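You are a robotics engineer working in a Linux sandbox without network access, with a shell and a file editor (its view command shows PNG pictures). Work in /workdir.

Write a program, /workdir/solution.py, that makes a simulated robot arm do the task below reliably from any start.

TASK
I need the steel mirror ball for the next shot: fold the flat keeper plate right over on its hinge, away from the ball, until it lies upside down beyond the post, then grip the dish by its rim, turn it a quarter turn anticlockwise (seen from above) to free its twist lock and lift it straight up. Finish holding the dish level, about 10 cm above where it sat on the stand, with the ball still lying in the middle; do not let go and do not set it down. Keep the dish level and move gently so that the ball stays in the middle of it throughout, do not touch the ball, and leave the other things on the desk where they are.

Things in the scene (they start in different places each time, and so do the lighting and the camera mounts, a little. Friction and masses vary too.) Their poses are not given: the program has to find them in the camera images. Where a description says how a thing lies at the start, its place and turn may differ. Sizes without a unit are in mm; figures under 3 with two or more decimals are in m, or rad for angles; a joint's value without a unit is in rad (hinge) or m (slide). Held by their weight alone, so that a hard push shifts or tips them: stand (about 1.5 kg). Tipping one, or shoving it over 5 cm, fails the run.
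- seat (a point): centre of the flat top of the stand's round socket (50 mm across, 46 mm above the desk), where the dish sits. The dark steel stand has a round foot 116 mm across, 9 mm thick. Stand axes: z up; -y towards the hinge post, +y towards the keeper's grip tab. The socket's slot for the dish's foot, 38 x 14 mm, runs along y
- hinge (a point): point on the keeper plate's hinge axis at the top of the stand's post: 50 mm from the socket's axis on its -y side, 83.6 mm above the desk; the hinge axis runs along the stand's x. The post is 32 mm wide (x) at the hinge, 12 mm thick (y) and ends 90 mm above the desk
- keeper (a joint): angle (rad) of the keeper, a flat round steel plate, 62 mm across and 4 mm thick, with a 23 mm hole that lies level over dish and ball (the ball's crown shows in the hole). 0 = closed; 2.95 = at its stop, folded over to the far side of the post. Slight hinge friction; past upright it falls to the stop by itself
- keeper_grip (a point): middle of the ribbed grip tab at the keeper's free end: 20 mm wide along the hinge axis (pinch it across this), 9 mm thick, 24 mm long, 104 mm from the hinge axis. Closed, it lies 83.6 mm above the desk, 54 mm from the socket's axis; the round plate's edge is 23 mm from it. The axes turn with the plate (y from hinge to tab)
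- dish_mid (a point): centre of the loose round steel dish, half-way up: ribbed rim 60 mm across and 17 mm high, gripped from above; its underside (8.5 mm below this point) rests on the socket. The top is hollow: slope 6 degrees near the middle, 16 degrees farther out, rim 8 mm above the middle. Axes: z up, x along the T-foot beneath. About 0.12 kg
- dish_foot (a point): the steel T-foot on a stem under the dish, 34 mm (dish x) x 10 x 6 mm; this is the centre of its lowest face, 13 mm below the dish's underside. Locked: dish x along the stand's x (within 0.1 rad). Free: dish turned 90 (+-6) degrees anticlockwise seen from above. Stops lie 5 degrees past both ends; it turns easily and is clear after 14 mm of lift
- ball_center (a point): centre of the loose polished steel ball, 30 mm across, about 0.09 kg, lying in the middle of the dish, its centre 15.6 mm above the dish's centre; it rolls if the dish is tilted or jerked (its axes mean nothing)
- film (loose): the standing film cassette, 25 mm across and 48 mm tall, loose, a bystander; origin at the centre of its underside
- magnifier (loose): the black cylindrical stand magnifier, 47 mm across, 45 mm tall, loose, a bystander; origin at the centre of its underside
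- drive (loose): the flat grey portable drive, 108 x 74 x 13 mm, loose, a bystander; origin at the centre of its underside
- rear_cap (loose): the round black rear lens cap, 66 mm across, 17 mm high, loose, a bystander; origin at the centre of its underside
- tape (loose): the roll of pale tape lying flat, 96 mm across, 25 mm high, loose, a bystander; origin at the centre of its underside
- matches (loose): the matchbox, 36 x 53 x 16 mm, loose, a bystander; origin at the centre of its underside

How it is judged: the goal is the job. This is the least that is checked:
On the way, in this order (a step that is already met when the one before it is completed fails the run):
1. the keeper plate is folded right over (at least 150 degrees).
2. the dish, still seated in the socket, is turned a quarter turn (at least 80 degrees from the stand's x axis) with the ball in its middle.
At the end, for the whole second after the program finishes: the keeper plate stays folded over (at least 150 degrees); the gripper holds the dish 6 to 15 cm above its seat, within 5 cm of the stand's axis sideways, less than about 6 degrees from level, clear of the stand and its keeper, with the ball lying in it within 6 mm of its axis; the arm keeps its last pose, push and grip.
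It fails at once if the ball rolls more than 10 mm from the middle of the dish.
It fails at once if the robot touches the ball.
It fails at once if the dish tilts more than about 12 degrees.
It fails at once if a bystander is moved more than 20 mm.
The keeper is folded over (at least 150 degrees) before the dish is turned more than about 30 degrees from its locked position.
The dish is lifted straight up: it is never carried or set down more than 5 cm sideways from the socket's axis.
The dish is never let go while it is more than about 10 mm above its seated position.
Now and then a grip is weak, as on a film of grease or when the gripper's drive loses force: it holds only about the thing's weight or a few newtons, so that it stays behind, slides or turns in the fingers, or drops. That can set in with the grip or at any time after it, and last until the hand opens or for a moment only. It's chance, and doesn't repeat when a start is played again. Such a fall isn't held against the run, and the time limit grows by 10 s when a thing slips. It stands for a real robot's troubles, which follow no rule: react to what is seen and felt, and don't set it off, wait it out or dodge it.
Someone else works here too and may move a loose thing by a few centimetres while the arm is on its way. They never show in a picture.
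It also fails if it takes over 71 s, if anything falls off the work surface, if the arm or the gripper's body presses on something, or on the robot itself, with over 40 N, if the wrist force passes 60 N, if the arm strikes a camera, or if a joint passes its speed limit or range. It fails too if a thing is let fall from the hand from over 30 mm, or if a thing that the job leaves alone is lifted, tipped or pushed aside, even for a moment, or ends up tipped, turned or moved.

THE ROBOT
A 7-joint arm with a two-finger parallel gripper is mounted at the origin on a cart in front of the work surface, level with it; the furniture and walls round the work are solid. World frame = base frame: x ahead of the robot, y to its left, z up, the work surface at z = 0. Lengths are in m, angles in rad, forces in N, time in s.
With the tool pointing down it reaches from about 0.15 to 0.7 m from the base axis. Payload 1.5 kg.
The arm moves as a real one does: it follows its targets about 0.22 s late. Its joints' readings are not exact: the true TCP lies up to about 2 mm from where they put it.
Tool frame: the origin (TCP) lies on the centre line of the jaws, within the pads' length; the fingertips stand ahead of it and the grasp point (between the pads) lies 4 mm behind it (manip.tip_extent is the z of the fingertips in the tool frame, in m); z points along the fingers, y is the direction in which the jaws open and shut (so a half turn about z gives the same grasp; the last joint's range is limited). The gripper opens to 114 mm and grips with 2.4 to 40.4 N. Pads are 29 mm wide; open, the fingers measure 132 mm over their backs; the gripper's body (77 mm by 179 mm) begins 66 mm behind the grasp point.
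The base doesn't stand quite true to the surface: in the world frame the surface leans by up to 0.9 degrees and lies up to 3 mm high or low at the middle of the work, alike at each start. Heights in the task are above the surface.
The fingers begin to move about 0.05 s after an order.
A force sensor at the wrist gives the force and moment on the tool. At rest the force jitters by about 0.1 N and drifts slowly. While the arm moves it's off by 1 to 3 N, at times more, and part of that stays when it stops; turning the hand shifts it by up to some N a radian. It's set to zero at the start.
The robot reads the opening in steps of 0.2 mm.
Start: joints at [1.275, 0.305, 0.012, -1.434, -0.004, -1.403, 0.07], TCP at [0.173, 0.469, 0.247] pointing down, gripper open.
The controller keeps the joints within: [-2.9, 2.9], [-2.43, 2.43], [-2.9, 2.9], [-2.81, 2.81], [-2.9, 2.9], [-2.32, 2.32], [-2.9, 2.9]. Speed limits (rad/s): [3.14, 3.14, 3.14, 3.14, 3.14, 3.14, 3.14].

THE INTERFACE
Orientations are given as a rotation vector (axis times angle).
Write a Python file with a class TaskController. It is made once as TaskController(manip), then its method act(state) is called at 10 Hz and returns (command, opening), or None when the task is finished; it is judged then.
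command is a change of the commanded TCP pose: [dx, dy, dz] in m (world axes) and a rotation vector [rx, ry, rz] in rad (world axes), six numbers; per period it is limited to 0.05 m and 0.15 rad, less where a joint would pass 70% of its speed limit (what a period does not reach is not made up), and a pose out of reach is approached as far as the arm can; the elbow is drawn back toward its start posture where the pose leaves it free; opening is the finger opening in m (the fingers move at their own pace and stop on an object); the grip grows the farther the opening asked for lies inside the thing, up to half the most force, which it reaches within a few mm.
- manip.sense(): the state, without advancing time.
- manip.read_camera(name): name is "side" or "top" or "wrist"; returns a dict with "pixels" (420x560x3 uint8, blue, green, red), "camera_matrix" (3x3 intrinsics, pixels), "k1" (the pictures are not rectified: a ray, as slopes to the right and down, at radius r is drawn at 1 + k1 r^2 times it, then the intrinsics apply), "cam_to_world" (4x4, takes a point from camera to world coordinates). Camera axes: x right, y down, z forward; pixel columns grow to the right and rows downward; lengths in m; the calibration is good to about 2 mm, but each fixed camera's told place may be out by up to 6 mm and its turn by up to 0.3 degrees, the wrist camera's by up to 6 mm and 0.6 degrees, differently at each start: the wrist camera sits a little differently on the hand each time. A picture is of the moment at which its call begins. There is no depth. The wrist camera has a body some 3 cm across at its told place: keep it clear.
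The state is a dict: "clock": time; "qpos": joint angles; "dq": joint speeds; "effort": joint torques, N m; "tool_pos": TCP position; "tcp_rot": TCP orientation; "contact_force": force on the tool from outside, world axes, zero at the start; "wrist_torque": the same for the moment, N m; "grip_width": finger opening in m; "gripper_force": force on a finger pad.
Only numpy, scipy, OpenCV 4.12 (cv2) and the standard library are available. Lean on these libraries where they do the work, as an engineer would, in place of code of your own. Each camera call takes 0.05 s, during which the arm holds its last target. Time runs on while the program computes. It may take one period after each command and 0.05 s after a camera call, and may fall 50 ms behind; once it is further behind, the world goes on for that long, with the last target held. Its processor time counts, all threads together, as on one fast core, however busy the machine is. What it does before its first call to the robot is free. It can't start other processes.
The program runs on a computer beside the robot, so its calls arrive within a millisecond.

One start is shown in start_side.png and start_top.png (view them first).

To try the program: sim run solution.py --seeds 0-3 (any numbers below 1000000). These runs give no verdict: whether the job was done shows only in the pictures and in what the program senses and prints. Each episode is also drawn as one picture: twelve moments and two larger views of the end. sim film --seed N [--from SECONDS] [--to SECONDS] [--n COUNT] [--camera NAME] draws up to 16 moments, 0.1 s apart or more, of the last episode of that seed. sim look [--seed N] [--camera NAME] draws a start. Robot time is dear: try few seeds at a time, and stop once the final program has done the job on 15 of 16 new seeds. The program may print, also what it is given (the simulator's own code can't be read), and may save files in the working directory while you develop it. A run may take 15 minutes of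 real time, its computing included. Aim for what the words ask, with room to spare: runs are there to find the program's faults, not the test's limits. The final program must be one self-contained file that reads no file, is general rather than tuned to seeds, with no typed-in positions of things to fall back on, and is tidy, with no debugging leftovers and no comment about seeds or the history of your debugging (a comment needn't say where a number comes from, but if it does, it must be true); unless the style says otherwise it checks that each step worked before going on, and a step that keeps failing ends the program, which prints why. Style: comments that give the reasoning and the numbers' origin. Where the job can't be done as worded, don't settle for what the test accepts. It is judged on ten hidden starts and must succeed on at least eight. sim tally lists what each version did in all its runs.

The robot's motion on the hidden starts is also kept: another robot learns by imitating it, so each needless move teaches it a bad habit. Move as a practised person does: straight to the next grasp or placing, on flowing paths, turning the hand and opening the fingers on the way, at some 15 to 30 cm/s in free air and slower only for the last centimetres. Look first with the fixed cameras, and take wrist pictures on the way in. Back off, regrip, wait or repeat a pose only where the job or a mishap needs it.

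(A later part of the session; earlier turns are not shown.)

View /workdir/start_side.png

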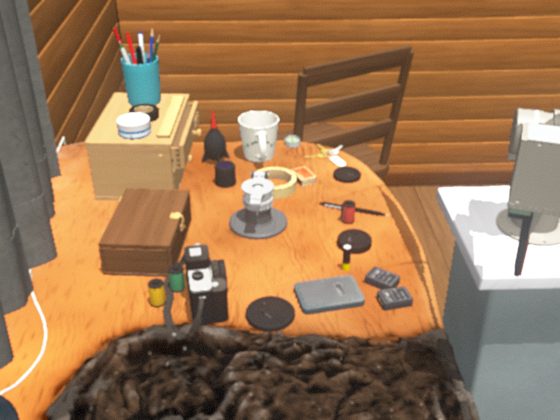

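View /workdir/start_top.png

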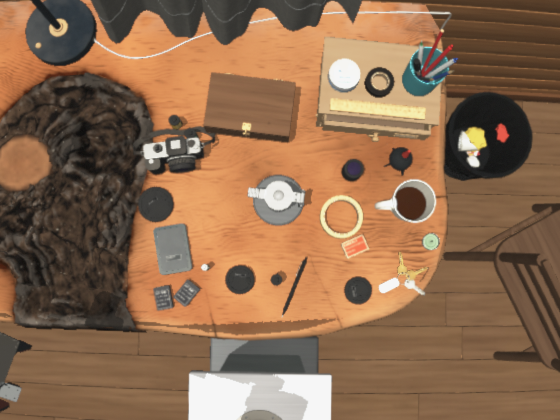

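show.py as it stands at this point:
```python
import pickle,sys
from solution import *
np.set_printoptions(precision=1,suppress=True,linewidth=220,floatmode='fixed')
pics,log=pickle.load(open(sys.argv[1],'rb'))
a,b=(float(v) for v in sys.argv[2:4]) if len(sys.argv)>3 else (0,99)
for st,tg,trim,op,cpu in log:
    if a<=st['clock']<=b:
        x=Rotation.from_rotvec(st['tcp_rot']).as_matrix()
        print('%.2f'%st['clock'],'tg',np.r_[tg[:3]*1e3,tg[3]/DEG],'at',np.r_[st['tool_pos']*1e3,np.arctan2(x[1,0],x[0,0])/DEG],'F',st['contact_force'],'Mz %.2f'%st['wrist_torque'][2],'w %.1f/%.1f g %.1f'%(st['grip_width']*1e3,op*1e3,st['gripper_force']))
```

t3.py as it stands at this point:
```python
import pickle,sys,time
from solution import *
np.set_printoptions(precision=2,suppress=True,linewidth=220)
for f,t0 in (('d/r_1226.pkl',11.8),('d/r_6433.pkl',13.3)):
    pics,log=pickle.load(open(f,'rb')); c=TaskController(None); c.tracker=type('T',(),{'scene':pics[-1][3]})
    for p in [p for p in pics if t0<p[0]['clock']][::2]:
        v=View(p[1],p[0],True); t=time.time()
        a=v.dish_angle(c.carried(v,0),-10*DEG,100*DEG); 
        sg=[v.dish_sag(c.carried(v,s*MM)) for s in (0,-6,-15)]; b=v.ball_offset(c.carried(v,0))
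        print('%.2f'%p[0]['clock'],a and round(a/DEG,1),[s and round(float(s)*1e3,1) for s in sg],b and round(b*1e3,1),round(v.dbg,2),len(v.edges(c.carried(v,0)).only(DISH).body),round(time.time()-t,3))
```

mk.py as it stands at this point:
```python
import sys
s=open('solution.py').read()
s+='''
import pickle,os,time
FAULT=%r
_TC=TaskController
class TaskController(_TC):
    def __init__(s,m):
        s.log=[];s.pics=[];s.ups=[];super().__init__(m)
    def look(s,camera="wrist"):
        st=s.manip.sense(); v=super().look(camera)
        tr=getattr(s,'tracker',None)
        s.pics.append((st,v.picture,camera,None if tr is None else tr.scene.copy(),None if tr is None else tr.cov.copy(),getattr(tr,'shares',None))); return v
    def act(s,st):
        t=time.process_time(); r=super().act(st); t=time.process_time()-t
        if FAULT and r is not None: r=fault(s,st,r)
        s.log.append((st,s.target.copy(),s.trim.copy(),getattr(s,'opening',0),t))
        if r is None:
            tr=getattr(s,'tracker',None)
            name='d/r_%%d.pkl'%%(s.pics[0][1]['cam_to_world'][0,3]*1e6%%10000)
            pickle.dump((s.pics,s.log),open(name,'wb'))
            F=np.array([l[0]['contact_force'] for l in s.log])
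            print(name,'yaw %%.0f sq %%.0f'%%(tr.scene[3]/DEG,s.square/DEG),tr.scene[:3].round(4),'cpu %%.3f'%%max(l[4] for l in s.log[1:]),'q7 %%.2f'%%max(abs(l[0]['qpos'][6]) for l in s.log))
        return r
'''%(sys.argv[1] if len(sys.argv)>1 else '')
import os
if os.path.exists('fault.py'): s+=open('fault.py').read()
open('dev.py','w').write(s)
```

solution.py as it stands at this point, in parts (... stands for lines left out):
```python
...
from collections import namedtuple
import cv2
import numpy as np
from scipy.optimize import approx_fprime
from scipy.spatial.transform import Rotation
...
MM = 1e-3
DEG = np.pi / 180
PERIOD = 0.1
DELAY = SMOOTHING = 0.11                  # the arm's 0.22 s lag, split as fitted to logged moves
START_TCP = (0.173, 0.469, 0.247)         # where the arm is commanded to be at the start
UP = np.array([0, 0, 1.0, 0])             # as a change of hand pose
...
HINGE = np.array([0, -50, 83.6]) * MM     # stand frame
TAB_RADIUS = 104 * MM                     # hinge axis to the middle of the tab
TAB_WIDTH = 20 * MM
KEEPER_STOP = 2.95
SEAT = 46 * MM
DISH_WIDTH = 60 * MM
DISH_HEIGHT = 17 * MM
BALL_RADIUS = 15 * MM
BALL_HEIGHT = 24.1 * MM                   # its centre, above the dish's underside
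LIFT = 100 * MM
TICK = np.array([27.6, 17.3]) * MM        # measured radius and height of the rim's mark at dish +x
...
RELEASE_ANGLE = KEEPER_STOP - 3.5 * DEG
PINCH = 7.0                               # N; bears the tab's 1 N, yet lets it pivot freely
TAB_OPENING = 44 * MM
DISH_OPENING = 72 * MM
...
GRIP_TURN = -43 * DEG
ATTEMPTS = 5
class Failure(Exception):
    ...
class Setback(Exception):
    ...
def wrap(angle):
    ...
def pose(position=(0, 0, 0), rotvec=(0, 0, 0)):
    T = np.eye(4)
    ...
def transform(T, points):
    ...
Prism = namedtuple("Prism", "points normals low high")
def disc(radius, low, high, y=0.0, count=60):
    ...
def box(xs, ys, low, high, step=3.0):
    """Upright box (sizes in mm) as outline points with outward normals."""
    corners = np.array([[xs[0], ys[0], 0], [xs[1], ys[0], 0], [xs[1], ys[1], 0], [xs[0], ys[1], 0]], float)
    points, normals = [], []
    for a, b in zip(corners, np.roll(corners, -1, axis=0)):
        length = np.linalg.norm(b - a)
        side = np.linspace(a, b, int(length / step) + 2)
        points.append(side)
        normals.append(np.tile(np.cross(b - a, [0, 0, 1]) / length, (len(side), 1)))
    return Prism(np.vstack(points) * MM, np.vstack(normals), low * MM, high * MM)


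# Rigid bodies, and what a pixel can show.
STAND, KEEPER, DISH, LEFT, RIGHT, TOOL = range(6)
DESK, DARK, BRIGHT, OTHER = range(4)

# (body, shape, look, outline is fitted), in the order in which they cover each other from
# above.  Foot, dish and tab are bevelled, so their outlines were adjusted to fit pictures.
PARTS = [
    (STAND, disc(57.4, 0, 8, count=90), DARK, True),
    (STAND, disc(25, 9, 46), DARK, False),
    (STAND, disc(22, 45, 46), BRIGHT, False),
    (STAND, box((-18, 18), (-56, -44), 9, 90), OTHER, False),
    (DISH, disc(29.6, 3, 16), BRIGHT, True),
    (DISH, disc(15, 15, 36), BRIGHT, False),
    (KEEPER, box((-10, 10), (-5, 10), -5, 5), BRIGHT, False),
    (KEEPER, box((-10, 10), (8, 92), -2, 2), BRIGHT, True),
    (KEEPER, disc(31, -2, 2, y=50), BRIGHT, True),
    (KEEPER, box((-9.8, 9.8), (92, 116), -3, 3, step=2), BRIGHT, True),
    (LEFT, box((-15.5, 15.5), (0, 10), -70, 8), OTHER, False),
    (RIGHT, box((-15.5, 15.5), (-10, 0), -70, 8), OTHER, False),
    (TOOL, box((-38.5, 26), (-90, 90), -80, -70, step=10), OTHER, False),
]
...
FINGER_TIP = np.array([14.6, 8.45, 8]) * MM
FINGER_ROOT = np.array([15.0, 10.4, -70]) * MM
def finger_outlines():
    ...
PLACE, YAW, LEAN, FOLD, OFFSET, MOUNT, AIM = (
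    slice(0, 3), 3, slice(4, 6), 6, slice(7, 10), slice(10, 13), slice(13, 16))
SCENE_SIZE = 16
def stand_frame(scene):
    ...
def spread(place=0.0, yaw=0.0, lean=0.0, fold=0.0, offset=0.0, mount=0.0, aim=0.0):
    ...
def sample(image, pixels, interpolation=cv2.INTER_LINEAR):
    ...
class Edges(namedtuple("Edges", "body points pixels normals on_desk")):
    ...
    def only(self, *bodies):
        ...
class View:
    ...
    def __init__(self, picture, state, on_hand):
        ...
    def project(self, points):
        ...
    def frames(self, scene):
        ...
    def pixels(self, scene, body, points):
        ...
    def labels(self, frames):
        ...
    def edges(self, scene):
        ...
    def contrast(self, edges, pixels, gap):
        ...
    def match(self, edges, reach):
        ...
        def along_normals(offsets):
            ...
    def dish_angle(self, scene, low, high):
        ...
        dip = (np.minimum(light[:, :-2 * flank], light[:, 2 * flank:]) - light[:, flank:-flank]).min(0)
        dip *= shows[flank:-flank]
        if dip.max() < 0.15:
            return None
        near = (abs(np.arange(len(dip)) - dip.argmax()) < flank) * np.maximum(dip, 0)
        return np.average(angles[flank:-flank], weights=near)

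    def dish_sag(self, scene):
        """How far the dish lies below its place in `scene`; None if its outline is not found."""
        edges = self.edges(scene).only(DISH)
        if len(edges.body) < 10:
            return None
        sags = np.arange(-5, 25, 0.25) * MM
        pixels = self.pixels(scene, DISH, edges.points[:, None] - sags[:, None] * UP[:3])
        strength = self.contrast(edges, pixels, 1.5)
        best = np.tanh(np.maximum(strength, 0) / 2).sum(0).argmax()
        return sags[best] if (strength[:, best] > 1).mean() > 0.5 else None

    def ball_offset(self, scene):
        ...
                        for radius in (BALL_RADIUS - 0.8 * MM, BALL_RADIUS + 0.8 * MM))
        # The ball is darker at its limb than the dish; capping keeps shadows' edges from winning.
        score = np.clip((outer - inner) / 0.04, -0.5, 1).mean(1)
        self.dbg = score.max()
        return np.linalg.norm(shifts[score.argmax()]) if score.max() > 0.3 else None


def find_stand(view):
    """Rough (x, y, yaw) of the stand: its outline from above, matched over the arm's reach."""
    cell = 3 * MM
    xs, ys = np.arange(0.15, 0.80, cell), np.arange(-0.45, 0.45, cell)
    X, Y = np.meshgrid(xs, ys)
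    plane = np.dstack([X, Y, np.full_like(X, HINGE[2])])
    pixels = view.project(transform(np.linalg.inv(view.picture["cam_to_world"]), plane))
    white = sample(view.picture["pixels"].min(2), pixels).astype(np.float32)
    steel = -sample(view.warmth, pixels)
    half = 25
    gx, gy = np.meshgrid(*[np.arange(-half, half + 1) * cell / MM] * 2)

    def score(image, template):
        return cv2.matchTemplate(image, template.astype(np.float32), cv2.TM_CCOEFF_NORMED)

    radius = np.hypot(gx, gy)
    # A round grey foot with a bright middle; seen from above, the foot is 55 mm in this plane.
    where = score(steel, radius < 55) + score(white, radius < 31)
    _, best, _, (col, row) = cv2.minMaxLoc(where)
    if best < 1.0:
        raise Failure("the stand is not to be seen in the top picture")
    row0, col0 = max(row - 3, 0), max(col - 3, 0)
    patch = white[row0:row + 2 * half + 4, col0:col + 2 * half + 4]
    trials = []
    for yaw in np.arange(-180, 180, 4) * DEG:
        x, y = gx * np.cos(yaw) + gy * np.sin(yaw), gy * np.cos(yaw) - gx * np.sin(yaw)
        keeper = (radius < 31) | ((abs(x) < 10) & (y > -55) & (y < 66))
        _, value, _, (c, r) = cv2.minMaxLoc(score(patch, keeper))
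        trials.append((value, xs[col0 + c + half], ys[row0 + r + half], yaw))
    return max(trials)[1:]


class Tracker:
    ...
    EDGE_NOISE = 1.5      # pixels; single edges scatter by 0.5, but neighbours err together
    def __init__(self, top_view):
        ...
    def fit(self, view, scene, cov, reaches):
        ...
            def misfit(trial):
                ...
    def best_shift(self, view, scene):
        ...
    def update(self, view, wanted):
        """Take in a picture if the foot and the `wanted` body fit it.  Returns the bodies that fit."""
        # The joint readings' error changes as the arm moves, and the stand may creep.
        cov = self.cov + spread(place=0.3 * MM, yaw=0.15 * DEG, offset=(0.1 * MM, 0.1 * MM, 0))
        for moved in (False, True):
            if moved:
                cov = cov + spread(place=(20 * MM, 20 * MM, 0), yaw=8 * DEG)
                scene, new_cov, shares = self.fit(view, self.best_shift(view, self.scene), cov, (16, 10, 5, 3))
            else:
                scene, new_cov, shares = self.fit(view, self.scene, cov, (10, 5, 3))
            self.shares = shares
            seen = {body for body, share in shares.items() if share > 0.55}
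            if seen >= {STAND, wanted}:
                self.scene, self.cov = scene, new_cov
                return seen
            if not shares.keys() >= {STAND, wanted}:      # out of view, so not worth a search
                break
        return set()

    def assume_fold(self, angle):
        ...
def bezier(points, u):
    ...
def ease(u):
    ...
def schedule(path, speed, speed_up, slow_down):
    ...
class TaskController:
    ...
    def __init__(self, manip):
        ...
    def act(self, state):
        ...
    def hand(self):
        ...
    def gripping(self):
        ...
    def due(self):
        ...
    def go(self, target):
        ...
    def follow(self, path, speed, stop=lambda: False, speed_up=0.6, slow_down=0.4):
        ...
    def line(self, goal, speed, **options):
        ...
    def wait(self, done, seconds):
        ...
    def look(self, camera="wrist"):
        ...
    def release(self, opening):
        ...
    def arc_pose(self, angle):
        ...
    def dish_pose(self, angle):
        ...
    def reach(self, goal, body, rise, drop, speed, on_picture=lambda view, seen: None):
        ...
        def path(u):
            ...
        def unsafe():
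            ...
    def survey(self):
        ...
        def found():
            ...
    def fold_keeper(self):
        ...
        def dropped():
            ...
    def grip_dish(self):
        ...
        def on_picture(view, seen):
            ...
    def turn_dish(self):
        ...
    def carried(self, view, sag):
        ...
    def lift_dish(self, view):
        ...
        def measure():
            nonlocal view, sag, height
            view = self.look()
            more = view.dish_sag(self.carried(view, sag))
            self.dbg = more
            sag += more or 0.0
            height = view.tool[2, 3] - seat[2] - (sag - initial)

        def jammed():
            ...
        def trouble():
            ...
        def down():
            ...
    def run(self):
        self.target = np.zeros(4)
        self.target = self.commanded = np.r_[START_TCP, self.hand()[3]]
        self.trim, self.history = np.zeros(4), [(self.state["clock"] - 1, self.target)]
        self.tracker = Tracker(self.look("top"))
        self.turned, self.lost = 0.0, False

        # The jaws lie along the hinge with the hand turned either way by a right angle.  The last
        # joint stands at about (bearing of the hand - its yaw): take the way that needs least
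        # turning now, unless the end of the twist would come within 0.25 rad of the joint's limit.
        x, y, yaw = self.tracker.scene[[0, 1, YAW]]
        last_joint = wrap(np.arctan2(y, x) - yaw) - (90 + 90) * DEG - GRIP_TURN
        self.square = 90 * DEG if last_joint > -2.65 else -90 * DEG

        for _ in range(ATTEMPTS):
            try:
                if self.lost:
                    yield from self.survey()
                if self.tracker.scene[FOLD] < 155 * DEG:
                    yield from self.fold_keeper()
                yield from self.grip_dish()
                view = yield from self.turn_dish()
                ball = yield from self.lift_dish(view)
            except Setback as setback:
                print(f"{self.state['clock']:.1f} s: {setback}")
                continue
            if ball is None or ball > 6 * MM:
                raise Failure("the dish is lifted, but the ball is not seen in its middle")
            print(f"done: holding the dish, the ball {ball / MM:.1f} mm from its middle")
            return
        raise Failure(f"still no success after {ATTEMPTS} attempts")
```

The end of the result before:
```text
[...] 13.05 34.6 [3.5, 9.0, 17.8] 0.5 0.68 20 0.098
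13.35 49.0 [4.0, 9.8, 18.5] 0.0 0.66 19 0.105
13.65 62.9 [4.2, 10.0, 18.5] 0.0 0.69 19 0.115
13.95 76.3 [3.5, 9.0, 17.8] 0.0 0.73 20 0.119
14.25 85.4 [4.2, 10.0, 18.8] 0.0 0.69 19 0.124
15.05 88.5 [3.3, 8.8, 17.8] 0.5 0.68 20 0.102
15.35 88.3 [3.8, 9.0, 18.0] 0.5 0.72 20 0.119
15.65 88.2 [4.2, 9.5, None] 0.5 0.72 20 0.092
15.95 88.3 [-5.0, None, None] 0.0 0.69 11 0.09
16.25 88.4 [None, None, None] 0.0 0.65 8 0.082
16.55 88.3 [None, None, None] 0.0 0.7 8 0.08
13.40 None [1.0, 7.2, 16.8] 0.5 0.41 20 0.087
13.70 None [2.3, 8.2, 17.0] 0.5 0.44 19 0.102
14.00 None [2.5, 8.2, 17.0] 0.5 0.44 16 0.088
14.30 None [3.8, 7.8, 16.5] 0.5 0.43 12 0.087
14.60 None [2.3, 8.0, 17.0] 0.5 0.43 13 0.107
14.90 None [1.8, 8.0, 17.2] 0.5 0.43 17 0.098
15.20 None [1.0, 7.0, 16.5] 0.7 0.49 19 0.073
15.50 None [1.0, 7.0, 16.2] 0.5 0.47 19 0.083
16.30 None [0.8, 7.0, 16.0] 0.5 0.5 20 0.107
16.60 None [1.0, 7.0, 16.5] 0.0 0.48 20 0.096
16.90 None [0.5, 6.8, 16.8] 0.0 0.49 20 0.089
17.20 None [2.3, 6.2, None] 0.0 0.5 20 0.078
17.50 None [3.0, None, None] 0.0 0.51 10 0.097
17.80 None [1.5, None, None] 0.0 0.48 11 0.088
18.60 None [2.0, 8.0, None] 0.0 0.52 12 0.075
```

```bash
cd /workdir; python3 - <<'E'
s=open('solution.py').read()
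def rep(a,b):
    global s
    assert s.count(a)==1,a
    s=s.replace(a,b)
rep('''    (TOOL, box((-38.5, 26), (-90, 90), -80, -70, step=10), OTHER, False),
''','''    (LEFT, box((-15.5, 15.5), (0, 45), -85, -70), OTHER, False),
    (RIGHT, box((-15.5, 15.5), (-45, 0), -85, -70), OTHER, False),
    (TOOL, box((-20, 20), (-90, 90), -120, -85, step=10), OTHER, False),
''')
a=s.index("    def dish_sag(");b=s.index("def find_stand")
s=s[:a]+'''    def ball_score(self, scene, shifts):
        """How well (up to 1) the ball's outline shows at each shift from the middle of the dish."""
        centres = transform(self.frames(scene)[DISH], shifts + [0, 0, BALL_HEIGHT])
        sight = centres.mean(0) / np.linalg.norm(centres.mean(0))
        ring = Rotation.align_vectors(sight, UP[:3])[0].apply(disc(1, 0, 0).normals)
        light = cv2.blur(self.light, (3, 3))
        inner, outer = (sample(light, self.project(centres[:, None] + radius * ring))
                        for radius in (BALL_RADIUS - 0.8 * MM, BALL_RADIUS + 0.8 * MM))
        # The ball is darker at its limb than the dish; capping keeps shadows' edges from winning.
        return np.clip((outer - inner) / 0.04, -0.5, 1).mean(1)

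    def ball_offset(self, scene):
        """Distance of the ball from the dish's axis; None if its outline is not found."""
        shifts = np.mgrid[-12:12.1:0.75, -12:12.1:0.75, 0:1].reshape(3, -1).T * MM
        score = self.ball_score(scene, shifts)
        return np.linalg.norm(shifts[score.argmax()]) if score.max() > 0.25 else None

    def dish_sag(self, scene):
        """How far the dish lies below its place in `scene`; None if it is not found.

        Measured on the ball's outline and the rim's upper edge; the ribbed lower edge shifts
        with the light.
        """
        sags = np.arange(-5, 25, 0.25) * MM
        shifts = -sags[:, None] * UP[:3]
        score = self.ball_score(scene, shifts)
        self.dbg = [round(sags[score.argmax()]*1e3,1), round(float(score.max()),2)]
        edges = self.edges(scene).only(DISH)
        upper = edges.points[:, 2] > DISH_HEIGHT / 2
        if upper.any():
            strength = self.contrast(edges, self.pixels(scene, DISH, edges.points[:, None] + shifts), 1.5)
            e = np.tanh(np.maximum(strength[upper], 0) / 2).sum(0) / 30
            self.dbg += [round(sags[e.argmax()]*1e3,1), round(float(e.max()),2)]
            score = score + e
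        return sags[score.argmax()] if score.max() > 0.35 else None


'''+s[b:]
open('solution.py','w').write(s)
E
sed -i 's/round(v.dbg,2)/[float(x) for x in v.dbg]/' t3.py; python3 t3.py
```

```text
11.85 -1.9 [np.float64(0.0), 6.0, 15.0] 0.0 [15.0, 0.8, 15.2, 0.16] 30 0.092
12.15 -0.8 [-0.2, 5.8, 14.8] 0.0 [14.8, 0.8, 15.2, 0.12] 29 0.08
12.45 7.7 [np.float64(0.0), 6.0, 15.0] 0.0 [15.0, 0.57, 14.8, 0.12] 28 0.07
12.75 20.8 [np.float64(0.0), 5.8, 14.8] 0.0 [15.0, 0.55, 14.2, 0.18] 30 0.07
13.05 34.6 [-0.2, 5.8, 14.5] 0.0 [15.0, 0.68, 14.2, 0.27] 32 0.069
13.35 49.0 [np.float64(0.0), 5.8, 14.8] 0.0 [14.8, 0.67, 14.0, 0.18] 28 0.064
13.65 62.9 [np.float64(0.0), 5.8, 15.0] 0.0 [15.0, 0.7, 14.2, 0.12] 25 0.076
13.95 76.3 [np.float64(0.0), 6.0, 14.8] 0.0 [15.0, 0.73, 14.5, 0.12] 27 0.071
14.25 85.4 [np.float64(0.0), 6.0, 14.8] 0.0 [14.8, 0.74, 14.8, 0.12] 29 0.063
15.05 88.5 [0.2, 6.0, 15.0] 0.0 [15.0, 0.71, 14.5, 0.09] 29 0.064
15.35 88.3 [0.2, 6.2, 15.0] 0.8 [15.0, 0.73, 14.2, 0.09] 29 0.064
15.65 88.2 [0.2, 6.2, 15.0] 0.8 [15.0, 0.71, 14.5, 0.09] 29 0.069
15.95 88.3 [np.float64(0.0), 6.0, 15.0] 0.0 [15.0, 0.72, 14.8, 0.09] 21 0.062
16.25 88.4 [-0.5, 5.2, 14.2] 0.0 [14.2, 0.69, 14.2, 0.15] 19 0.062
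16.55 88.3 [np.float64(0.0), 5.8, 14.8] 0.0 [14.8, 0.73, 14.5, 0.21] 22 0.076
13.40 -1.1 [-1.0, 5.0, 14.0] 0.8 [14.2, 0.43, 13.8, 0.17] 37 0.073
13.70 3.1 [-1.2, 5.0, 14.0] 0.8 [14.0, 0.45, 14.0, 0.18] 37 0.064
14.00 14.7 [-1.2, 5.0, 14.8] 0.0 [14.8, 0.45, 14.2, 0.18] 33 0.07
14.30 28.2 [-1.2, 5.0, 14.0] 0.0 [14.5, 0.43, 13.8, 0.17] 30 0.068
14.60 42.1 [-1.2, 4.8, 14.0] 14.2 [14.0, 0.42, 13.8, 0.13] 31 0.073
14.90 56.0 [-1.0, 5.0, 14.2] 0.0 [14.2, 0.45, 13.8, 0.17] 36 0.066
15.20 69.8 [-1.2, 4.8, 14.0] 0.0 [14.2, 0.52, 13.8, 0.2] 38 0.066
15.50 81.4 [-1.5, 4.5, 13.5] 0.0 [13.2, 0.55, 13.8, 0.17] 38 0.065
16.30 89.2 [-1.5, 4.5, 13.8] 0.0 [13.8, 0.54, 13.5, 0.17] 39 0.07
16.60 88.9 [-1.5, 4.8, 13.8] 0.0 [14.0, 0.51, 13.5, 0.17] 37 0.067
16.90 88.6 [-1.5, 4.8, 14.0] 0.0 [14.2, 0.51, 13.8, 0.17] 37 0.064
17.20 88.7 [-1.5, 4.8, 13.8] 0.0 [14.0, 0.52, 13.8, 0.17] 37 0.063
17.50 88.7 [-1.5, 4.5, 13.8] 0.0 [13.8, 0.53, 13.5, 0.17] 27 0.071
17.80 88.6 [-1.5, 4.8, 13.8] 0.0 [14.0, 0.5, 13.8, 0.17] 28 0.065
18.60 88.7 [-1.5, 4.8, 13.8] 0.0 [14.0, 0.54, 13.8, 0.17] 29 0.065
```

```bash
cd /workdir; python3 - <<'E'
s=open('solution.py').read()
def rep(a,b):
    global s
    assert s.count(a)==1,a
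    s=s.replace(a,b)
a=s.index("    def ball_offset(");b=s.index("    def dish_sag")
s=s[:a]+'''    def ball_offset(self, scene):
        """Distance of the ball from the dish's axis; None if it is not found within 6 mm."""
        shifts = np.mgrid[-6:6.1:0.5, -6:6.1:0.5, 0:1].reshape(3, -1).T * MM
        shifts = shifts[np.linalg.norm(shifts, axis=1) < 6 * MM]
        score = self.ball_score(scene, shifts)
        return np.linalg.norm(shifts[score.argmax()]) if score.max() > 0.25 else None

'''+s[b:]
rep("        self.dbg = [round(sags[score.argmax()]*1e3,1), round(float(score.max()),2)]\n","")
rep('''            e = np.tanh(np.maximum(strength[upper], 0) / 2).sum(0) / 30
            self.dbg += [round(sags[e.argmax()]*1e3,1), round(float(e.max()),2)]
            score = score + e
''','''            score = score + np.tanh(np.maximum(strength[upper], 0) / 2).sum(0) / 30
''')
rep("            self.dbg = more\n","")
rep("            self.shares = shares\n","")
rep("ball is None or ball > 6 * MM","ball is None")
open('solution.py','w').write(s)
s=open('mk.py').read()
s=s.replace("_TC=TaskController","""_f=Tracker.fit
def _fit(s,*a):
    r=_f(s,*a); s.shares=r[2]; return r
Tracker.fit=_fit
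NOTES=[]
def _spy(cls,name,fmt):
    f=getattr(cls,name)
    def g(*a,**k):
        r=f(*a,**k); NOTES.append(fmt(r)); return r
    setattr(cls,name,g)
_spy(View,'dish_sag',lambda r:'s?' if r is None else 's%%.1f'%%(r*1e3))
_spy(View,'dish_angle',lambda r:'a?' if r is None else 'a%%.1f'%%(r/DEG))
_spy(Tracker,'update',lambda r:'['+''.join('SKD'[b] for b in sorted(r))+']')
_TC=TaskController""").replace("            F=np.array","            print(' '.join(NOTES))\n            F=np.array")
open('mk.py','w').write(s)
E
python3 mk.py; sim run dev.py --seeds 2-3
```

```text
seed 2: ran (14.2 s)
  peaks (forces smoothed over 0.04 s; joint_speed as a share of its limit): {'wrist_N': 12.95, 'joint_speed': 0.36}
  printed:
    done: holding the dish, the ball 0.0 mm from its middle
    [SK] [SK] [SK] [SK] [SK] [SKD] a? [] [SKD] a? [SKD] a-3.8 [SKD] a-3.8 [SKD] a-3.6 [SKD] a-3.4 [SD] a-3.4 [SD] a-3.3 a88.8 s-0.8 s-0.2 s0.0 s0.0 s0.0 s2.5 s-2.5 s0.5 s0.5 s-0.5 s0.0 s0.0 s0.0 s0.0 s0.0
    d/r_1226.pkl yaw -18 sq 90 [ 0.4853 -0.0132 -0.0013] cpu 0.120 q7 2.06
seed 3: ran (14.5 s)
  peaks (forces smoothed over 0.04 s; joint_speed as a share of its limit): {'wrist_N': 12.77, 'joint_speed': 0.34}
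  printed:
    done: holding the dish, the ball 0.5 mm from its middle
    [] [] [SK] [SK] [SK] [] [SKD] a? [SKD] a? [SKD] a-3.2 [SD] a-2.4 [SKD] a-2.1 [SKD] a-2.5 [SD] a-2.6 [SD] a-2.6 a89.3 s0.5 s0.0 s-0.2 s0.2 s0.2 s0.2 s-0.5 s0.5 s-0.2 s0.0 s0.0 s0.0 s0.0 s0.0 s0.0
    d/r_6433.pkl yaw 5 sq 90 [ 0.5271 -0.0712 -0.0011] cpu 0.119 q7 2.54
seed 2 drawn, picture: /workdir/pics/film_12_2.png
seed 3 drawn, picture: /workdir/pics/film_12_3.png
2 run
```

```bash
cd /workdir; python3 show.py d/r_1226.pkl 2.4 15;  python3 show.py d/r_6433.pkl 3 8
```

```text
2.50 tg [504.2  38.8 102.8  71.3] at [488.9  54.6 148.1  70.9] F [-0.0 -0.4  0.1] Mz -0.01 w 44.1/44.0 g 0.0
2.60 tg [503.8  38.5  89.2  71.5] at [496.0  46.8 135.7  70.9] F [ 0.2 -0.2  0.4] Mz -0.01 w 44.1/44.0 g 0.0
2.75 tg [503.8  38.4  83.8  71.5] at [503.2  40.3 116.3  70.9] F [ 0.1  0.4 -0.7] Mz 0.00 w 44.1/44.0 g 0.0
2.85 tg [503.1  38.7  79.8  71.6] at [504.0  39.2 104.3  71.1] F [-0.4  0.3 -0.3] Mz -0.00 w 44.1/44.0 g 0.0
3.00 tg [503.1  38.7  78.8  71.6] at [504.3  39.2  90.8  71.3] F [ 0.3 -0.3  0.1] Mz 0.00 w 44.1/44.0 g 0.0
3.10 tg [503.1  38.7  78.8  71.6] at [504.2  39.5  85.3  71.4] F [ 0.2  0.1 -0.3] Mz -0.00 w 44.1/44.0 g 0.0
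3.20 tg [503.1  38.7  78.8  71.6] at [504.0  39.9  81.8  71.6] F [-0.1 -0.3  0.2] Mz -0.01 w 44.1/19.5 g 0.0
3.30 tg [503.1  38.7  78.8  71.6] at [503.8  40.7  79.9  71.8] F [ 0.3 -0.4  0.2] Mz -0.02 w 41.6/19.5 g 0.0
3.40 tg [503.1  38.7  78.8  71.6] at [503.6  40.9  78.7  71.8] F [ 0.2 -0.1  0.2] Mz -0.00 w 31.8/19.5 g 0.0
3.50 tg [503.1  38.7  78.8  71.6] at [503.4  39.6  77.8  71.7] F [ 0.1 -0.1  0.3] Mz -0.00 w 21.9/19.5 g 0.0
3.60 tg [503.1  38.7  81.9  71.6] at [503.2  39.1  77.2  71.8] F [0.1 0.6 2.4] Mz 0.09 w 19.9/19.7 g 12.7
3.70 tg [503.0  38.4  87.0  71.6] at [503.2  39.1  77.2  71.8] F [-0.2  1.1  3.4] Mz 0.07 w 19.9/19.7 g 11.6
3.80 tg [502.6  37.2  96.8  71.6] at [503.3  39.1  77.5  71.7] F [ 0.2  1.5 -0.3] Mz 0.11 w 19.9/19.8 g 9.8
3.90 tg [501.6  34.0 110.3  71.6] at [503.4  38.9  79.8  71.6] F [ 1.2  1.9 -1.8] Mz 0.08 w 20.0/19.8 g 8.1
4.00 tg [499.5  27.7 126.4  71.6] at [503.2  38.4  86.2  71.6] F [ 3.3  3.1 -1.9] Mz 0.10 w 20.0/19.8 g 7.5
4.10 tg [496.4  18.5 141.6  71.6] at [502.8  36.7  96.8  71.6] F [ 2.8  2.4 -1.4] Mz 0.08 w 20.0/19.8 g 7.2
4.20 tg [492.6   7.1 154.9  71.6] at [501.6  32.9 110.1  71.5] F [ 2.0  3.4 -0.3] Mz 0.10 w 20.0/19.8 g 7.2
4.30 tg [488.2  -6.4 165.9  71.6] at [499.7  26.6 124.5  71.5] F [ 2.5  3.4 -0.3] Mz 0.09 w 20.0/19.8 g 6.9
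4.40 tg [483.2 -21.5 174.3  71.6] at [496.8  17.7 138.7  71.5] F [ 0.8  2.5 -0.1] Mz 0.08 w 20.0/19.8 g 6.7
4.50 tg [477.8 -37.7 179.9  71.6] at [493.0   6.5 151.5  71.5] F [0.3 2.9 1.4] Mz 0.05 w 19.9/19.8 g 6.4
4.60 tg [472.2 -54.6 182.4  71.6] at [488.7  -6.6 162.2  71.5] F [1.5 1.8 1.0] Mz 0.01 w 19.9/19.8 g 6.5
4.70 tg [466.5 -71.7 181.8  71.6] at [483.6 -21.8 170.7  71.5] F [0.8 1.1 2.0] Mz 0.00 w 19.9/19.8 g 6.6
4.80 tg [461.0 -88.4 178.1  71.6] at [477.9 -38.6 176.7  71.4] F [ 0.6  1.1 -3.2] Mz 0.02 w 19.9/19.8 g 6.7
4.90 tg [ 455.7 -104.3  171.5   71.6] at [472.3 -55.2 179.5  71.4] F [ 0.1  0.7 -3.2] Mz 0.02 w 19.9/19.8 g 6.9
5.00 tg [ 450.9 -118.8  162.1   71.6] at [466.8 -71.5 179.3  71.4] F [-0.3  1.0 -4.9] Mz 0.03 w 19.9/19.8 g 7.0
5.10 tg [ 446.6 -131.6  150.1   71.6] at [461.3 -87.3 176.3  71.4] F [ 1.3  1.0 -3.5] Mz 0.03 w 19.9/19.8 g 7.1
5.20 tg [ 443.1 -142.1  136.3   71.6] at [ 456.3 -101.8  170.8   71.5] F [ 1.1  2.4 -4.6] Mz 0.02 w 19.9/19.8 g 7.5
5.30 tg [ 440.8 -149.0  123.5   71.6] at [ 451.5 -115.0  163.6   71.5] F [ 0.3  3.2 -3.1] Mz 0.03 w 19.9/19.8 g 7.2
5.40 tg [ 439.6 -152.9  113.7   71.6] at [ 447.0 -127.9  153.3   71.6] F [-0.4  3.9 -1.0] Mz 0.05 w 19.9/19.8 g 7.6
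5.50 tg [ 439.0 -154.6  108.1   71.6] at [ 443.3 -138.3  141.5   71.5] F [-1.5  2.6 -0.7] Mz 0.05 w 20.0/19.8 g 7.5
5.60 tg [ 438.7 -155.4  105.1   71.6] at [ 440.9 -146.1  129.9   71.5] F [-0.5  4.3  0.2] Mz 0.12 w 20.0/19.8 g 8.9
5.70 tg [ 438.7 -155.5  104.5   71.6] at [ 439.5 -151.4  119.9   71.5] F [-0.0  3.2  0.3] Mz 0.10 w 20.0/19.9 g 9.1
5.80 tg [ 438.7 -155.5  104.5   71.6] at [ 438.8 -154.4  112.7   71.5] F [-0.4  2.9  0.5] Mz 0.12 w 20.0/19.9 g 8.8
5.90 tg [ 438.7 -155.5  104.5   71.6] at [ 438.4 -155.9  108.4   71.5] F [-0.8  2.1  1.0] Mz 0.14 w 20.0/19.9 g 8.5
6.00 tg [ 438.7 -155.5  104.5   71.6] at [ 438.4 -156.6  106.2   71.5] F [-1.2  2.3  1.1] Mz 0.14 w 20.0/72.0 g 8.4
6.10 tg [ 438.8 -155.0  111.4   71.5] at [ 439.5 -158.2  105.2   70.9] F [ 0.0  0.9 -0.5] Mz -0.01 w 22.5/72.0 g 0.2
6.25 tg [ 439.9 -151.8  122.2   70.7] at [ 440.0 -160.4  104.8   71.1] F [ 0.2 -0.4  0.1] Mz -0.01 w 37.9/72.0 g 0.0
6.35 tg [ 444.5 -137.6  140.5   67.1] at [ 437.8 -159.4  104.9   71.1] F [ 0.2  0.6 -0.5] Mz -0.03 w 49.1/72.0 g 0.0
6.50 tg [ 448.6 -124.8  149.0   63.7] at [ 435.5 -155.2  112.8   70.6] F [-0.2 -0.8 -0.8] Mz -0.02 w 66.1/72.0 g 0.0
6.60 tg [ 454.9 -105.1  156.1   58.1] at [ 439.0 -149.3  123.5   69.2] F [-0.3 -1.5 -0.5] Mz 0.00 w 71.3/72.0 g 0.0
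6.75 tg [459.1 -92.3 158.4  54.2] at [ 444.7 -134.5  138.4   65.7] F [1.2 0.4 0.0] Mz -0.02 w 71.9/72.0 g 0.0
6.85 tg [465.2 -73.6 157.9  48.3] at [ 448.4 -123.3  145.5   62.4] F [ 0.5 -1.0  0.8] Mz 0.01 w 72.1/72.0 g 0.0
7.00 tg [469.1 -61.6 155.6  44.3] at [ 455.6 -100.9  152.4   57.2] F [1.5 1.5 0.1] Mz 0.01 w 72.1/72.0 g 0.0
7.10 tg [474.6 -44.9 147.9  38.3] at [459.2 -90.3 154.9  53.5] F [ 0.1 -0.6  0.6] Mz -0.01 w 72.1/72.0 g 0.0
7.25 tg [478.1 -34.3 139.3  34.5] at [465.6 -71.1 156.6  47.6] F [-0.2 -0.5  1.0] Mz 0.00 w 72.1/72.0 g 0.0
7.35 tg [482.5 -21.4 118.9  30.1] at [469.0 -58.4 153.7  43.9] F [-1.2  0.1  0.1] Mz 0.00 w 72.1/72.0 g 0.0
7.50 tg [484.1 -16.4 101.9  29.3] at [475.3 -41.7 146.0  37.9] F [ 0.2 -0.0  0.2] Mz -0.01 w 72.1/72.0 g 0.0
7.60 tg [485.2 -13.8  79.6  29.4] at [481.5 -32.5 136.9  34.4] F [ 0.7 -0.7  1.4] Mz -0.00 w 72.1/72.0 g 0.0
7.75 tg [485.4 -13.3  67.6  29.4] at [485.3 -21.7 117.0  31.1] F [ 0.0 -0.1 -0.4] Mz -0.01 w 72.1/72.0 g 0.0
7.85 tg [485.5 -13.2  54.5  29.4] at [485.8 -18.0 102.2  30.0] F [-1.2 -1.2 -0.2] Mz 0.01 w 72.1/72.0 g 0.0
8.00 tg [485.5 -13.2  49.2  29.4] at [486.7 -14.6  81.7  29.5] F [-0.2 -0.1  1.0] Mz -0.02 w 72.1/72.0 g 0.0
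8.10 tg [485.5 -13.3  45.5  29.4] at [486.8 -12.9  69.8  29.5] F [ 0.8 -0.1  1.3] Mz -0.01 w 72.1/72.0 g 0.0
8.25 tg [485.5 -13.3  44.7  29.4] at [485.9 -12.8  56.2  29.5] F [-0.1  0.2 -0.1] Mz -0.00 w 72.1/72.0 g 0.0
8.35 tg [485.5 -13.3  44.7  29.4] at [485.6 -13.1  50.8  29.5] F [0.0 0.1 0.0] Mz -0.01 w 72.1/72.0 g 0.0
8.45 tg [485.5 -13.3  44.7  29.4] at [485.3 -13.3  47.2  29.4] F [ 0.6 -0.6 -0.2] Mz -0.01 w 72.1/56.0 g 0.0
8.55 tg [485.5 -13.3  44.7  29.4] at [485.2 -13.5  45.3  29.4] F [ 0.3 -0.1 -0.1] Mz 0.01 w 69.6/56.0 g 0.0
8.65 tg [485.5 -13.3  44.7  29.4] at [485.2 -13.7  44.4  29.4] F [ 0.3 -0.6  0.2] Mz 0.00 w 60.0/56.0 g 0.5
8.75 tg [485.5 -13.3  44.7  30.5] at [485.2 -13.8  44.4  29.4] F [-0.8  0.2  4.1] Mz -0.00 w 59.4/56.0 g 20.2
8.85 tg [485.5 -13.3  44.7  32.2] at [485.2 -13.8  44.4  29.4] F [-1.5  0.4  7.3] Mz -0.01 w 59.4/56.0 g 20.2
8.95 tg [485.5 -13.3  44.7  35.6] at [485.4 -13.8  44.3  29.8] F [-2.1  0.5 10.1] Mz -0.02 w 59.4/56.0 g 20.2
9.05 tg [485.5 -13.3  44.7  40.4] at [485.9 -14.0  44.3  30.8] F [-1.8  0.2 12.1] Mz -0.02 w 59.4/56.0 g 20.2
9.15 tg [485.5 -13.3  44.7  46.6] at [486.6 -14.2  44.3  32.9] F [-0.6 -0.5 11.2] Mz -0.04 w 59.4/56.0 g 20.2
9.25 tg [485.5 -13.3  44.7  53.5] at [486.8 -14.1  44.3  36.2] F [-0.7  0.6 11.5] Mz -0.05 w 59.4/56.0 g 20.2
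9.35 tg [485.5 -13.3  44.7  60.4] at [486.8 -14.2  44.3  40.8] F [-0.4  0.6 12.5] Mz -0.05 w 59.4/56.0 g 20.2
9.45 tg [485.5 -13.3  44.7  67.2] at [486.8 -14.1  44.3  46.4] F [-0.6  0.4 12.2] Mz -0.07 w 59.4/56.0 g 20.2
9.55 tg [485.5 -13.3  44.7  74.1] at [486.8 -14.2  44.4  52.7] F [-0.3  0.2 11.4] Mz -0.07 w 59.4/56.0 g 20.2
9.65 tg [485.5 -13.3  44.7  81.0] at [486.8 -14.2  44.4  59.3] F [-0.1 -0.6 12.3] Mz -0.06 w 59.4/56.0 g 20.2
9.75 tg [485.5 -13.3  44.7  87.9] at [486.8 -14.3  44.4  66.1] F [-0.4 -0.3 11.6] Mz -0.05 w 59.4/56.0 g 20.2
9.85 tg [485.5 -13.3  44.7  94.7] at [486.8 -14.3  44.4  72.9] F [-0.8  0.5 11.9] Mz -0.06 w 59.4/56.0 g 20.2
9.95 tg [485.5 -13.3  44.7 101.4] at [486.9 -14.3  44.4  79.8] F [-1.1 -0.3 11.8] Mz -0.06 w 59.4/56.0 g 20.2
10.05 tg [485.5 -13.3  44.7 107.2] at [486.9 -14.3  44.4  86.6] F [-1.0  0.4 12.9] Mz -0.05 w 59.4/56.0 g 20.2
10.15 tg [485.5 -13.3  44.7 112.1] at [486.9 -14.3  44.4  93.4] F [-1.4  0.3 11.6] Mz -0.05 w 59.4/56.0 g 20.2
10.25 tg [485.5 -13.3  44.7 116.0] at [487.0 -14.3  44.5  99.7] F [-1.3 -0.7 12.1] Mz -0.04 w 59.4/56.0 g 20.2
10.35 tg [485.5 -13.3  44.7 119.1] at [487.0 -14.4  44.5 105.4] F [-1.5  0.1 11.7] Mz -0.04 w 59.4/56.0 g 20.2
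10.45 tg [485.5 -13.3  44.7 121.2] at [487.0 -14.6  44.5 110.3] F [-1.8  0.1 11.9] Mz -0.03 w 59.4/56.0 g 20.2
10.55 tg [485.5 -13.3  44.7 122.1] at [486.9 -14.9  44.5 114.3] F [-1.6  0.4 11.8] Mz -0.05 w 59.4/56.0 g 20.2
10.65 tg [485.5 -13.3  44.7 122.7] at [486.8 -15.1  44.5 117.4] F [-1.5  0.4 11.8] Mz -0.06 w 59.4/56.0 g 20.2
10.75 tg [485.5 -13.3  44.7 122.7] at [486.7 -15.3  44.5 119.5] F [-1.9  0.5 12.3] Mz -0.05 w 59.4/56.0 g 20.2
10.85 tg [485.5 -13.3  46.3 122.7] at [486.6 -15.3  44.5 120.9] F [-2.4  0.0 12.9] Mz -0.09 w 59.4/56.0 g 20.2
11.05 tg [485.5 -13.3  51.4 122.7] at [486.3 -15.4  44.5 122.1] F [-1.2  0.2 12.6] Mz -0.07 w 59.4/56.0 g 20.2
11.20 tg [485.5 -13.3  59.8 122.7] at [486.3 -15.4  44.5 122.4] F [-0.2  0.1  9.6] Mz -0.07 w 59.4/56.0 g 20.2
11.35 tg [485.5 -13.3  71.7 122.7] at [485.1 -15.2  44.8 122.5] F [ 0.7 -0.1 -1.7] Mz 0.01 w 59.4/56.0 g 20.2
11.50 tg [485.5 -13.3  86.8 122.7] at [484.1 -13.8  51.2 122.7] F [ 1.2 -0.1 -2.8] Mz -0.02 w 59.4/56.0 g 20.2
11.65 tg [485.5 -13.3 104.7 122.7] at [483.5 -13.5  62.6 122.8] F [ 0.1 -0.2 -2.5] Mz -0.02 w 59.4/56.0 g 20.2
11.80 tg [485.5 -13.3 122.6 122.7] at [483.5 -13.5  77.0 122.8] F [-0.5  0.1 -1.6] Mz 0.00 w 59.4/56.0 g 20.2
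11.95 tg [485.5 -13.3 136.5 122.7] at [484.3 -13.6  93.7 122.8] F [ 0.4  0.2 -0.8] Mz 0.01 w 59.4/56.0 g 20.2
12.10 tg [485.5 -13.3 143.3 122.7] at [485.0 -13.7 111.1 122.8] F [ 0.1  0.5 -2.3] Mz 0.00 w 59.4/56.0 g 20.2
12.25 tg [485.5 -13.3 144.7 122.7] at [485.2 -13.8 126.5 122.8] F [ 0.9 -0.2 -2.0] Mz 0.00 w 59.4/56.0 g 20.2
12.40 tg [485.5 -13.3 144.7 122.7] at [485.3 -13.8 136.7 122.8] F [ 0.1  0.5 -1.2] Mz -0.01 w 59.4/56.0 g 20.2
12.55 tg [485.5 -13.3 144.7 122.7] at [485.1 -13.7 141.4 122.8] F [ 0.2 -0.2 -2.0] Mz 0.01 w 59.4/56.0 g 20.2
12.70 tg [485.5 -13.3 144.7 122.7] at [485.0 -13.7 142.9 122.8] F [ 0.1 -0.2 -1.6] Mz 0.01 w 59.4/56.0 g 20.2
12.85 tg [485.5 -13.3 144.7 122.7] at [485.1 -13.7 143.5 122.8] F [-0.1  0.3 -1.7] Mz -0.01 w 59.4/56.0 g 20.2
3.05 tg [523.7 -17.2  82.4  94.5] at [524.9 -16.0 108.0  94.2] F [-0.3 -0.5 -0.2] Mz -0.00 w 44.1/44.0 g 0.0
3.15 tg [523.6 -17.2  79.2  94.5] at [524.2 -15.9  97.6  94.3] F [-0.5  0.3 -0.4] Mz 0.02 w 44.1/44.0 g 0.0
3.30 tg [523.6 -17.2  79.2  94.5] at [524.0 -15.8  87.2  94.4] F [ 0.1 -0.2 -0.3] Mz 0.01 w 44.1/44.0 g 0.0
3.40 tg [523.6 -17.2  79.2  94.5] at [524.3 -15.7  83.3  94.5] F [-0.3 -0.2 -0.5] Mz 0.00 w 44.1/44.0 g 0.0
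3.50 tg [523.6 -17.2  79.2  94.5] at [524.3 -15.3  80.8  94.6] F [-0.2 -0.2 -0.1] Mz -0.01 w 44.1/19.5 g 0.0
3.60 tg [523.6 -17.2  79.2  94.5] at [524.4 -15.6  79.6  94.5] F [-0.3  0.1  0.0] Mz -0.01 w 41.6/19.5 g 0.0
3.70 tg [523.6 -17.2  79.2  94.5] at [524.2 -16.8  78.7  94.4] F [-0.1  0.0 -0.2] Mz -0.01 w 31.8/19.5 g 0.0
3.80 tg [523.6 -17.2  79.2  94.5] at [523.9 -17.6  77.8  94.4] F [ 0.0  0.3 -0.2] Mz 0.00 w 21.9/19.5 g 0.0
3.90 tg [523.6 -17.2  82.4  94.5] at [523.8 -18.0  77.3  94.4] F [-0.1  0.6  1.5] Mz 0.04 w 19.9/19.7 g 12.5
4.00 tg [523.7 -17.5  87.4  94.5] at [523.8 -18.0  77.3  94.4] F [-0.4  0.7  1.6] Mz 0.04 w 19.9/19.7 g 11.3
4.10 tg [523.7 -18.8  97.2  94.5] at [523.8 -18.0  77.9  94.4] F [ 0.1  0.3 -1.5] Mz 0.06 w 19.9/19.8 g 9.2
4.20 tg [524.0 -22.1 110.8  94.5] at [523.8 -18.0  80.5  94.4] F [ 1.6  0.6 -2.0] Mz 0.09 w 19.9/19.8 g 8.2
4.30 tg [524.5 -28.8 126.9  94.5] at [523.8 -18.5  86.9  94.4] F [ 2.6  0.6 -1.8] Mz 0.08 w 19.9/19.8 g 7.6
4.40 tg [525.3 -38.3 142.1  94.5] at [524.0 -20.2  97.3  94.4] F [ 2.2  0.8 -1.6] Mz 0.10 w 19.9/19.8 g 7.3
4.50 tg [526.2 -50.4 155.4  94.5] at [524.4 -23.8 110.4  94.3] F [ 1.1  1.6 -1.6] Mz 0.08 w 19.9/19.8 g 7.2
4.60 tg [527.3 -64.5 166.4  94.5] at [525.0 -30.0 124.6  94.3] F [ 1.0  1.9 -1.0] Mz 0.07 w 19.9/19.8 g 7.0
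4.70 tg [528.6 -80.4 174.8  94.5] at [525.7 -38.9 138.6  94.3] F [ 1.4  1.8 -0.3] Mz 0.07 w 19.9/19.8 g 6.9
4.80 tg [529.9 -97.4 180.4  94.5] at [526.6 -50.3 151.5  94.3] F [ 0.8  1.7 -2.2] Mz 0.04 w 19.9/19.8 g 6.8
4.90 tg [ 531.3 -115.2  182.9   94.5] at [527.6 -63.9 162.5  94.3] F [ 0.1  2.3 -0.9] Mz 0.02 w 19.9/19.8 g 6.7
5.00 tg [ 532.7 -133.1  182.4   94.5] at [528.8 -79.7 171.3  94.2] F [ 0.7  0.8 -1.6] Mz 0.01 w 19.9/19.8 g 6.8
5.10 tg [ 534.0 -150.6  178.7   94.5] at [529.9 -97.7 178.1  94.0] F [ 1.5 -1.5 -5.4] Mz -0.00 w 19.9/19.8 g 7.4
5.20 tg [ 535.4 -167.3  172.1   94.5] at [ 529.9 -114.2  181.3   93.5] F [ 0.1  0.6 -4.4] Mz -0.04 w 19.9/19.8 g 6.9
5.30 tg [ 536.5 -182.6  162.7   94.5] at [ 530.8 -130.9  181.6   93.6] F [ 1.0  1.2 -3.9] Mz -0.01 w 19.9/19.8 g 6.9
5.40 tg [ 537.6 -196.0  150.8   94.5] at [ 531.7 -147.5  179.1   93.7] F [ 0.7  1.9 -1.4] Mz 0.01 w 19.9/19.8 g 6.7
5.50 tg [ 538.5 -207.1  136.9   94.5] at [ 532.6 -163.8  173.8   94.0] F [ 0.0  1.1 -1.0] Mz 0.00 w 19.9/19.8 g 6.9
5.60 tg [ 539.0 -214.3  124.1   94.5] at [ 533.7 -180.2  164.9   94.0] F [-1.1  0.9  0.5] Mz -0.00 w 19.9/19.8 g 7.1
5.70 tg [ 539.3 -218.4  114.3   94.5] at [ 535.3 -195.0  153.0   94.2] F [-2.1  1.5  1.2] Mz 0.04 w 19.9/19.8 g 7.2
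5.80 tg [ 539.5 -220.3  108.7   94.5] at [ 537.2 -206.4  140.4   94.2] F [-1.9  1.4 -0.5] Mz 0.12 w 20.0/19.8 g 10.2
5.90 tg [ 539.6 -221.1  105.7   94.5] at [ 539.1 -213.9  129.0   94.3] F [-2.8  1.1  1.1] Mz 0.15 w 20.0/19.9 g 10.9
6.00 tg [ 539.6 -221.3  105.1   94.5] at [ 539.4 -218.7  119.2   94.3] F [-2.4  0.4  0.5] Mz 0.13 w 20.0/19.9 g 9.6
6.10 tg [ 539.6 -221.3  105.1   94.5] at [ 539.6 -221.3  112.5   94.3] F [-1.4 -0.3  1.0] Mz 0.12 w 20.2/20.0 g 8.4
6.20 tg [ 539.6 -221.3  105.1   94.5] at [ 539.7 -222.5  108.7   94.3] F [-1.8 -0.6  1.3] Mz 0.13 w 20.2/20.0 g 7.7
6.30 tg [ 539.6 -221.3  105.1   94.5] at [ 539.9 -223.0  106.8   94.3] F [-1.6 -0.7  1.5] Mz 0.12 w 20.2/72.0 g 7.5
6.40 tg [ 539.5 -220.7  112.0   94.3] at [ 541.2 -223.1  105.9   94.2] F [ 0.2 -0.1 -0.5] Mz 0.00 w 22.6/72.0 g 0.0
6.55 tg [ 539.2 -217.3  122.7   93.6] at [ 542.3 -220.6  105.2   94.4] F [-0.2  0.1 -0.3] Mz 0.00 w 37.9/72.0 g 0.0
6.65 tg [ 537.9 -202.4  141.0   90.0] at [ 540.9 -218.8  105.1   94.5] F [ 0.4  1.0 -0.5] Mz -0.01 w 49.1/72.0 g 0.0
6.80 tg [ 536.7 -189.0  149.4   86.6] at [ 536.7 -217.9  112.0   93.7] F [ 0.1 -0.0 -1.3] Mz 0.00 w 66.1/72.0 g 0.0
6.90 tg [ 534.8 -168.5  156.6   81.0] at [ 536.0 -216.6  123.1   91.7] F [-0.3 -1.7 -0.9] Mz -0.00 w 71.3/72.0 g 0.0
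7.05 tg [ 533.5 -155.0  158.8   77.2] at [ 537.2 -199.7  138.5   88.4] F [ 0.7  0.1 -0.2] Mz 0.01 w 71.9/72.0 g 0.0
7.15 tg [ 531.8 -135.4  158.4   71.3] at [ 537.4 -188.3  147.4   85.2] F [ 1.2  0.0 -1.3] Mz -0.00 w 72.1/72.0 g 0.0
7.30 tg [ 530.6 -122.8  156.1   67.3] at [ 536.2 -168.4  155.1   79.7] F [ 0.2 -0.4 -0.5] Mz -0.00 w 72.1/72.0 g 0.0
7.40 tg [ 529.3 -105.2  148.4   61.3] at [ 534.6 -154.3  156.8   76.0] F [-0.4 -0.1 -0.7] Mz -0.00 w 72.1/72.0 g 0.0
7.55 tg [528.4 -94.1 139.8  57.5] at [ 533.1 -133.1  156.4   70.2] F [ 0.8  0.5 -0.8] Mz 0.00 w 72.1/72.0 g 0.0
7.65 tg [527.6 -80.5 119.3  53.1] at [ 532.0 -122.2  153.3   66.2] F [-0.6 -0.7  0.3] Mz -0.01 w 72.1/72.0 g 0.0
7.80 tg [527.1 -75.3 102.4  52.3] at [ 530.3 -103.8  144.7   60.5] F [-0.9 -1.8  0.7] Mz 0.00 w 72.1/72.0 g 0.0
7.90 tg [527.2 -72.2  79.8  52.3] at [530.4 -93.8 136.8  57.1] F [-0.9 -0.8  2.2] Mz -0.01 w 72.1/72.0 g 0.0
```

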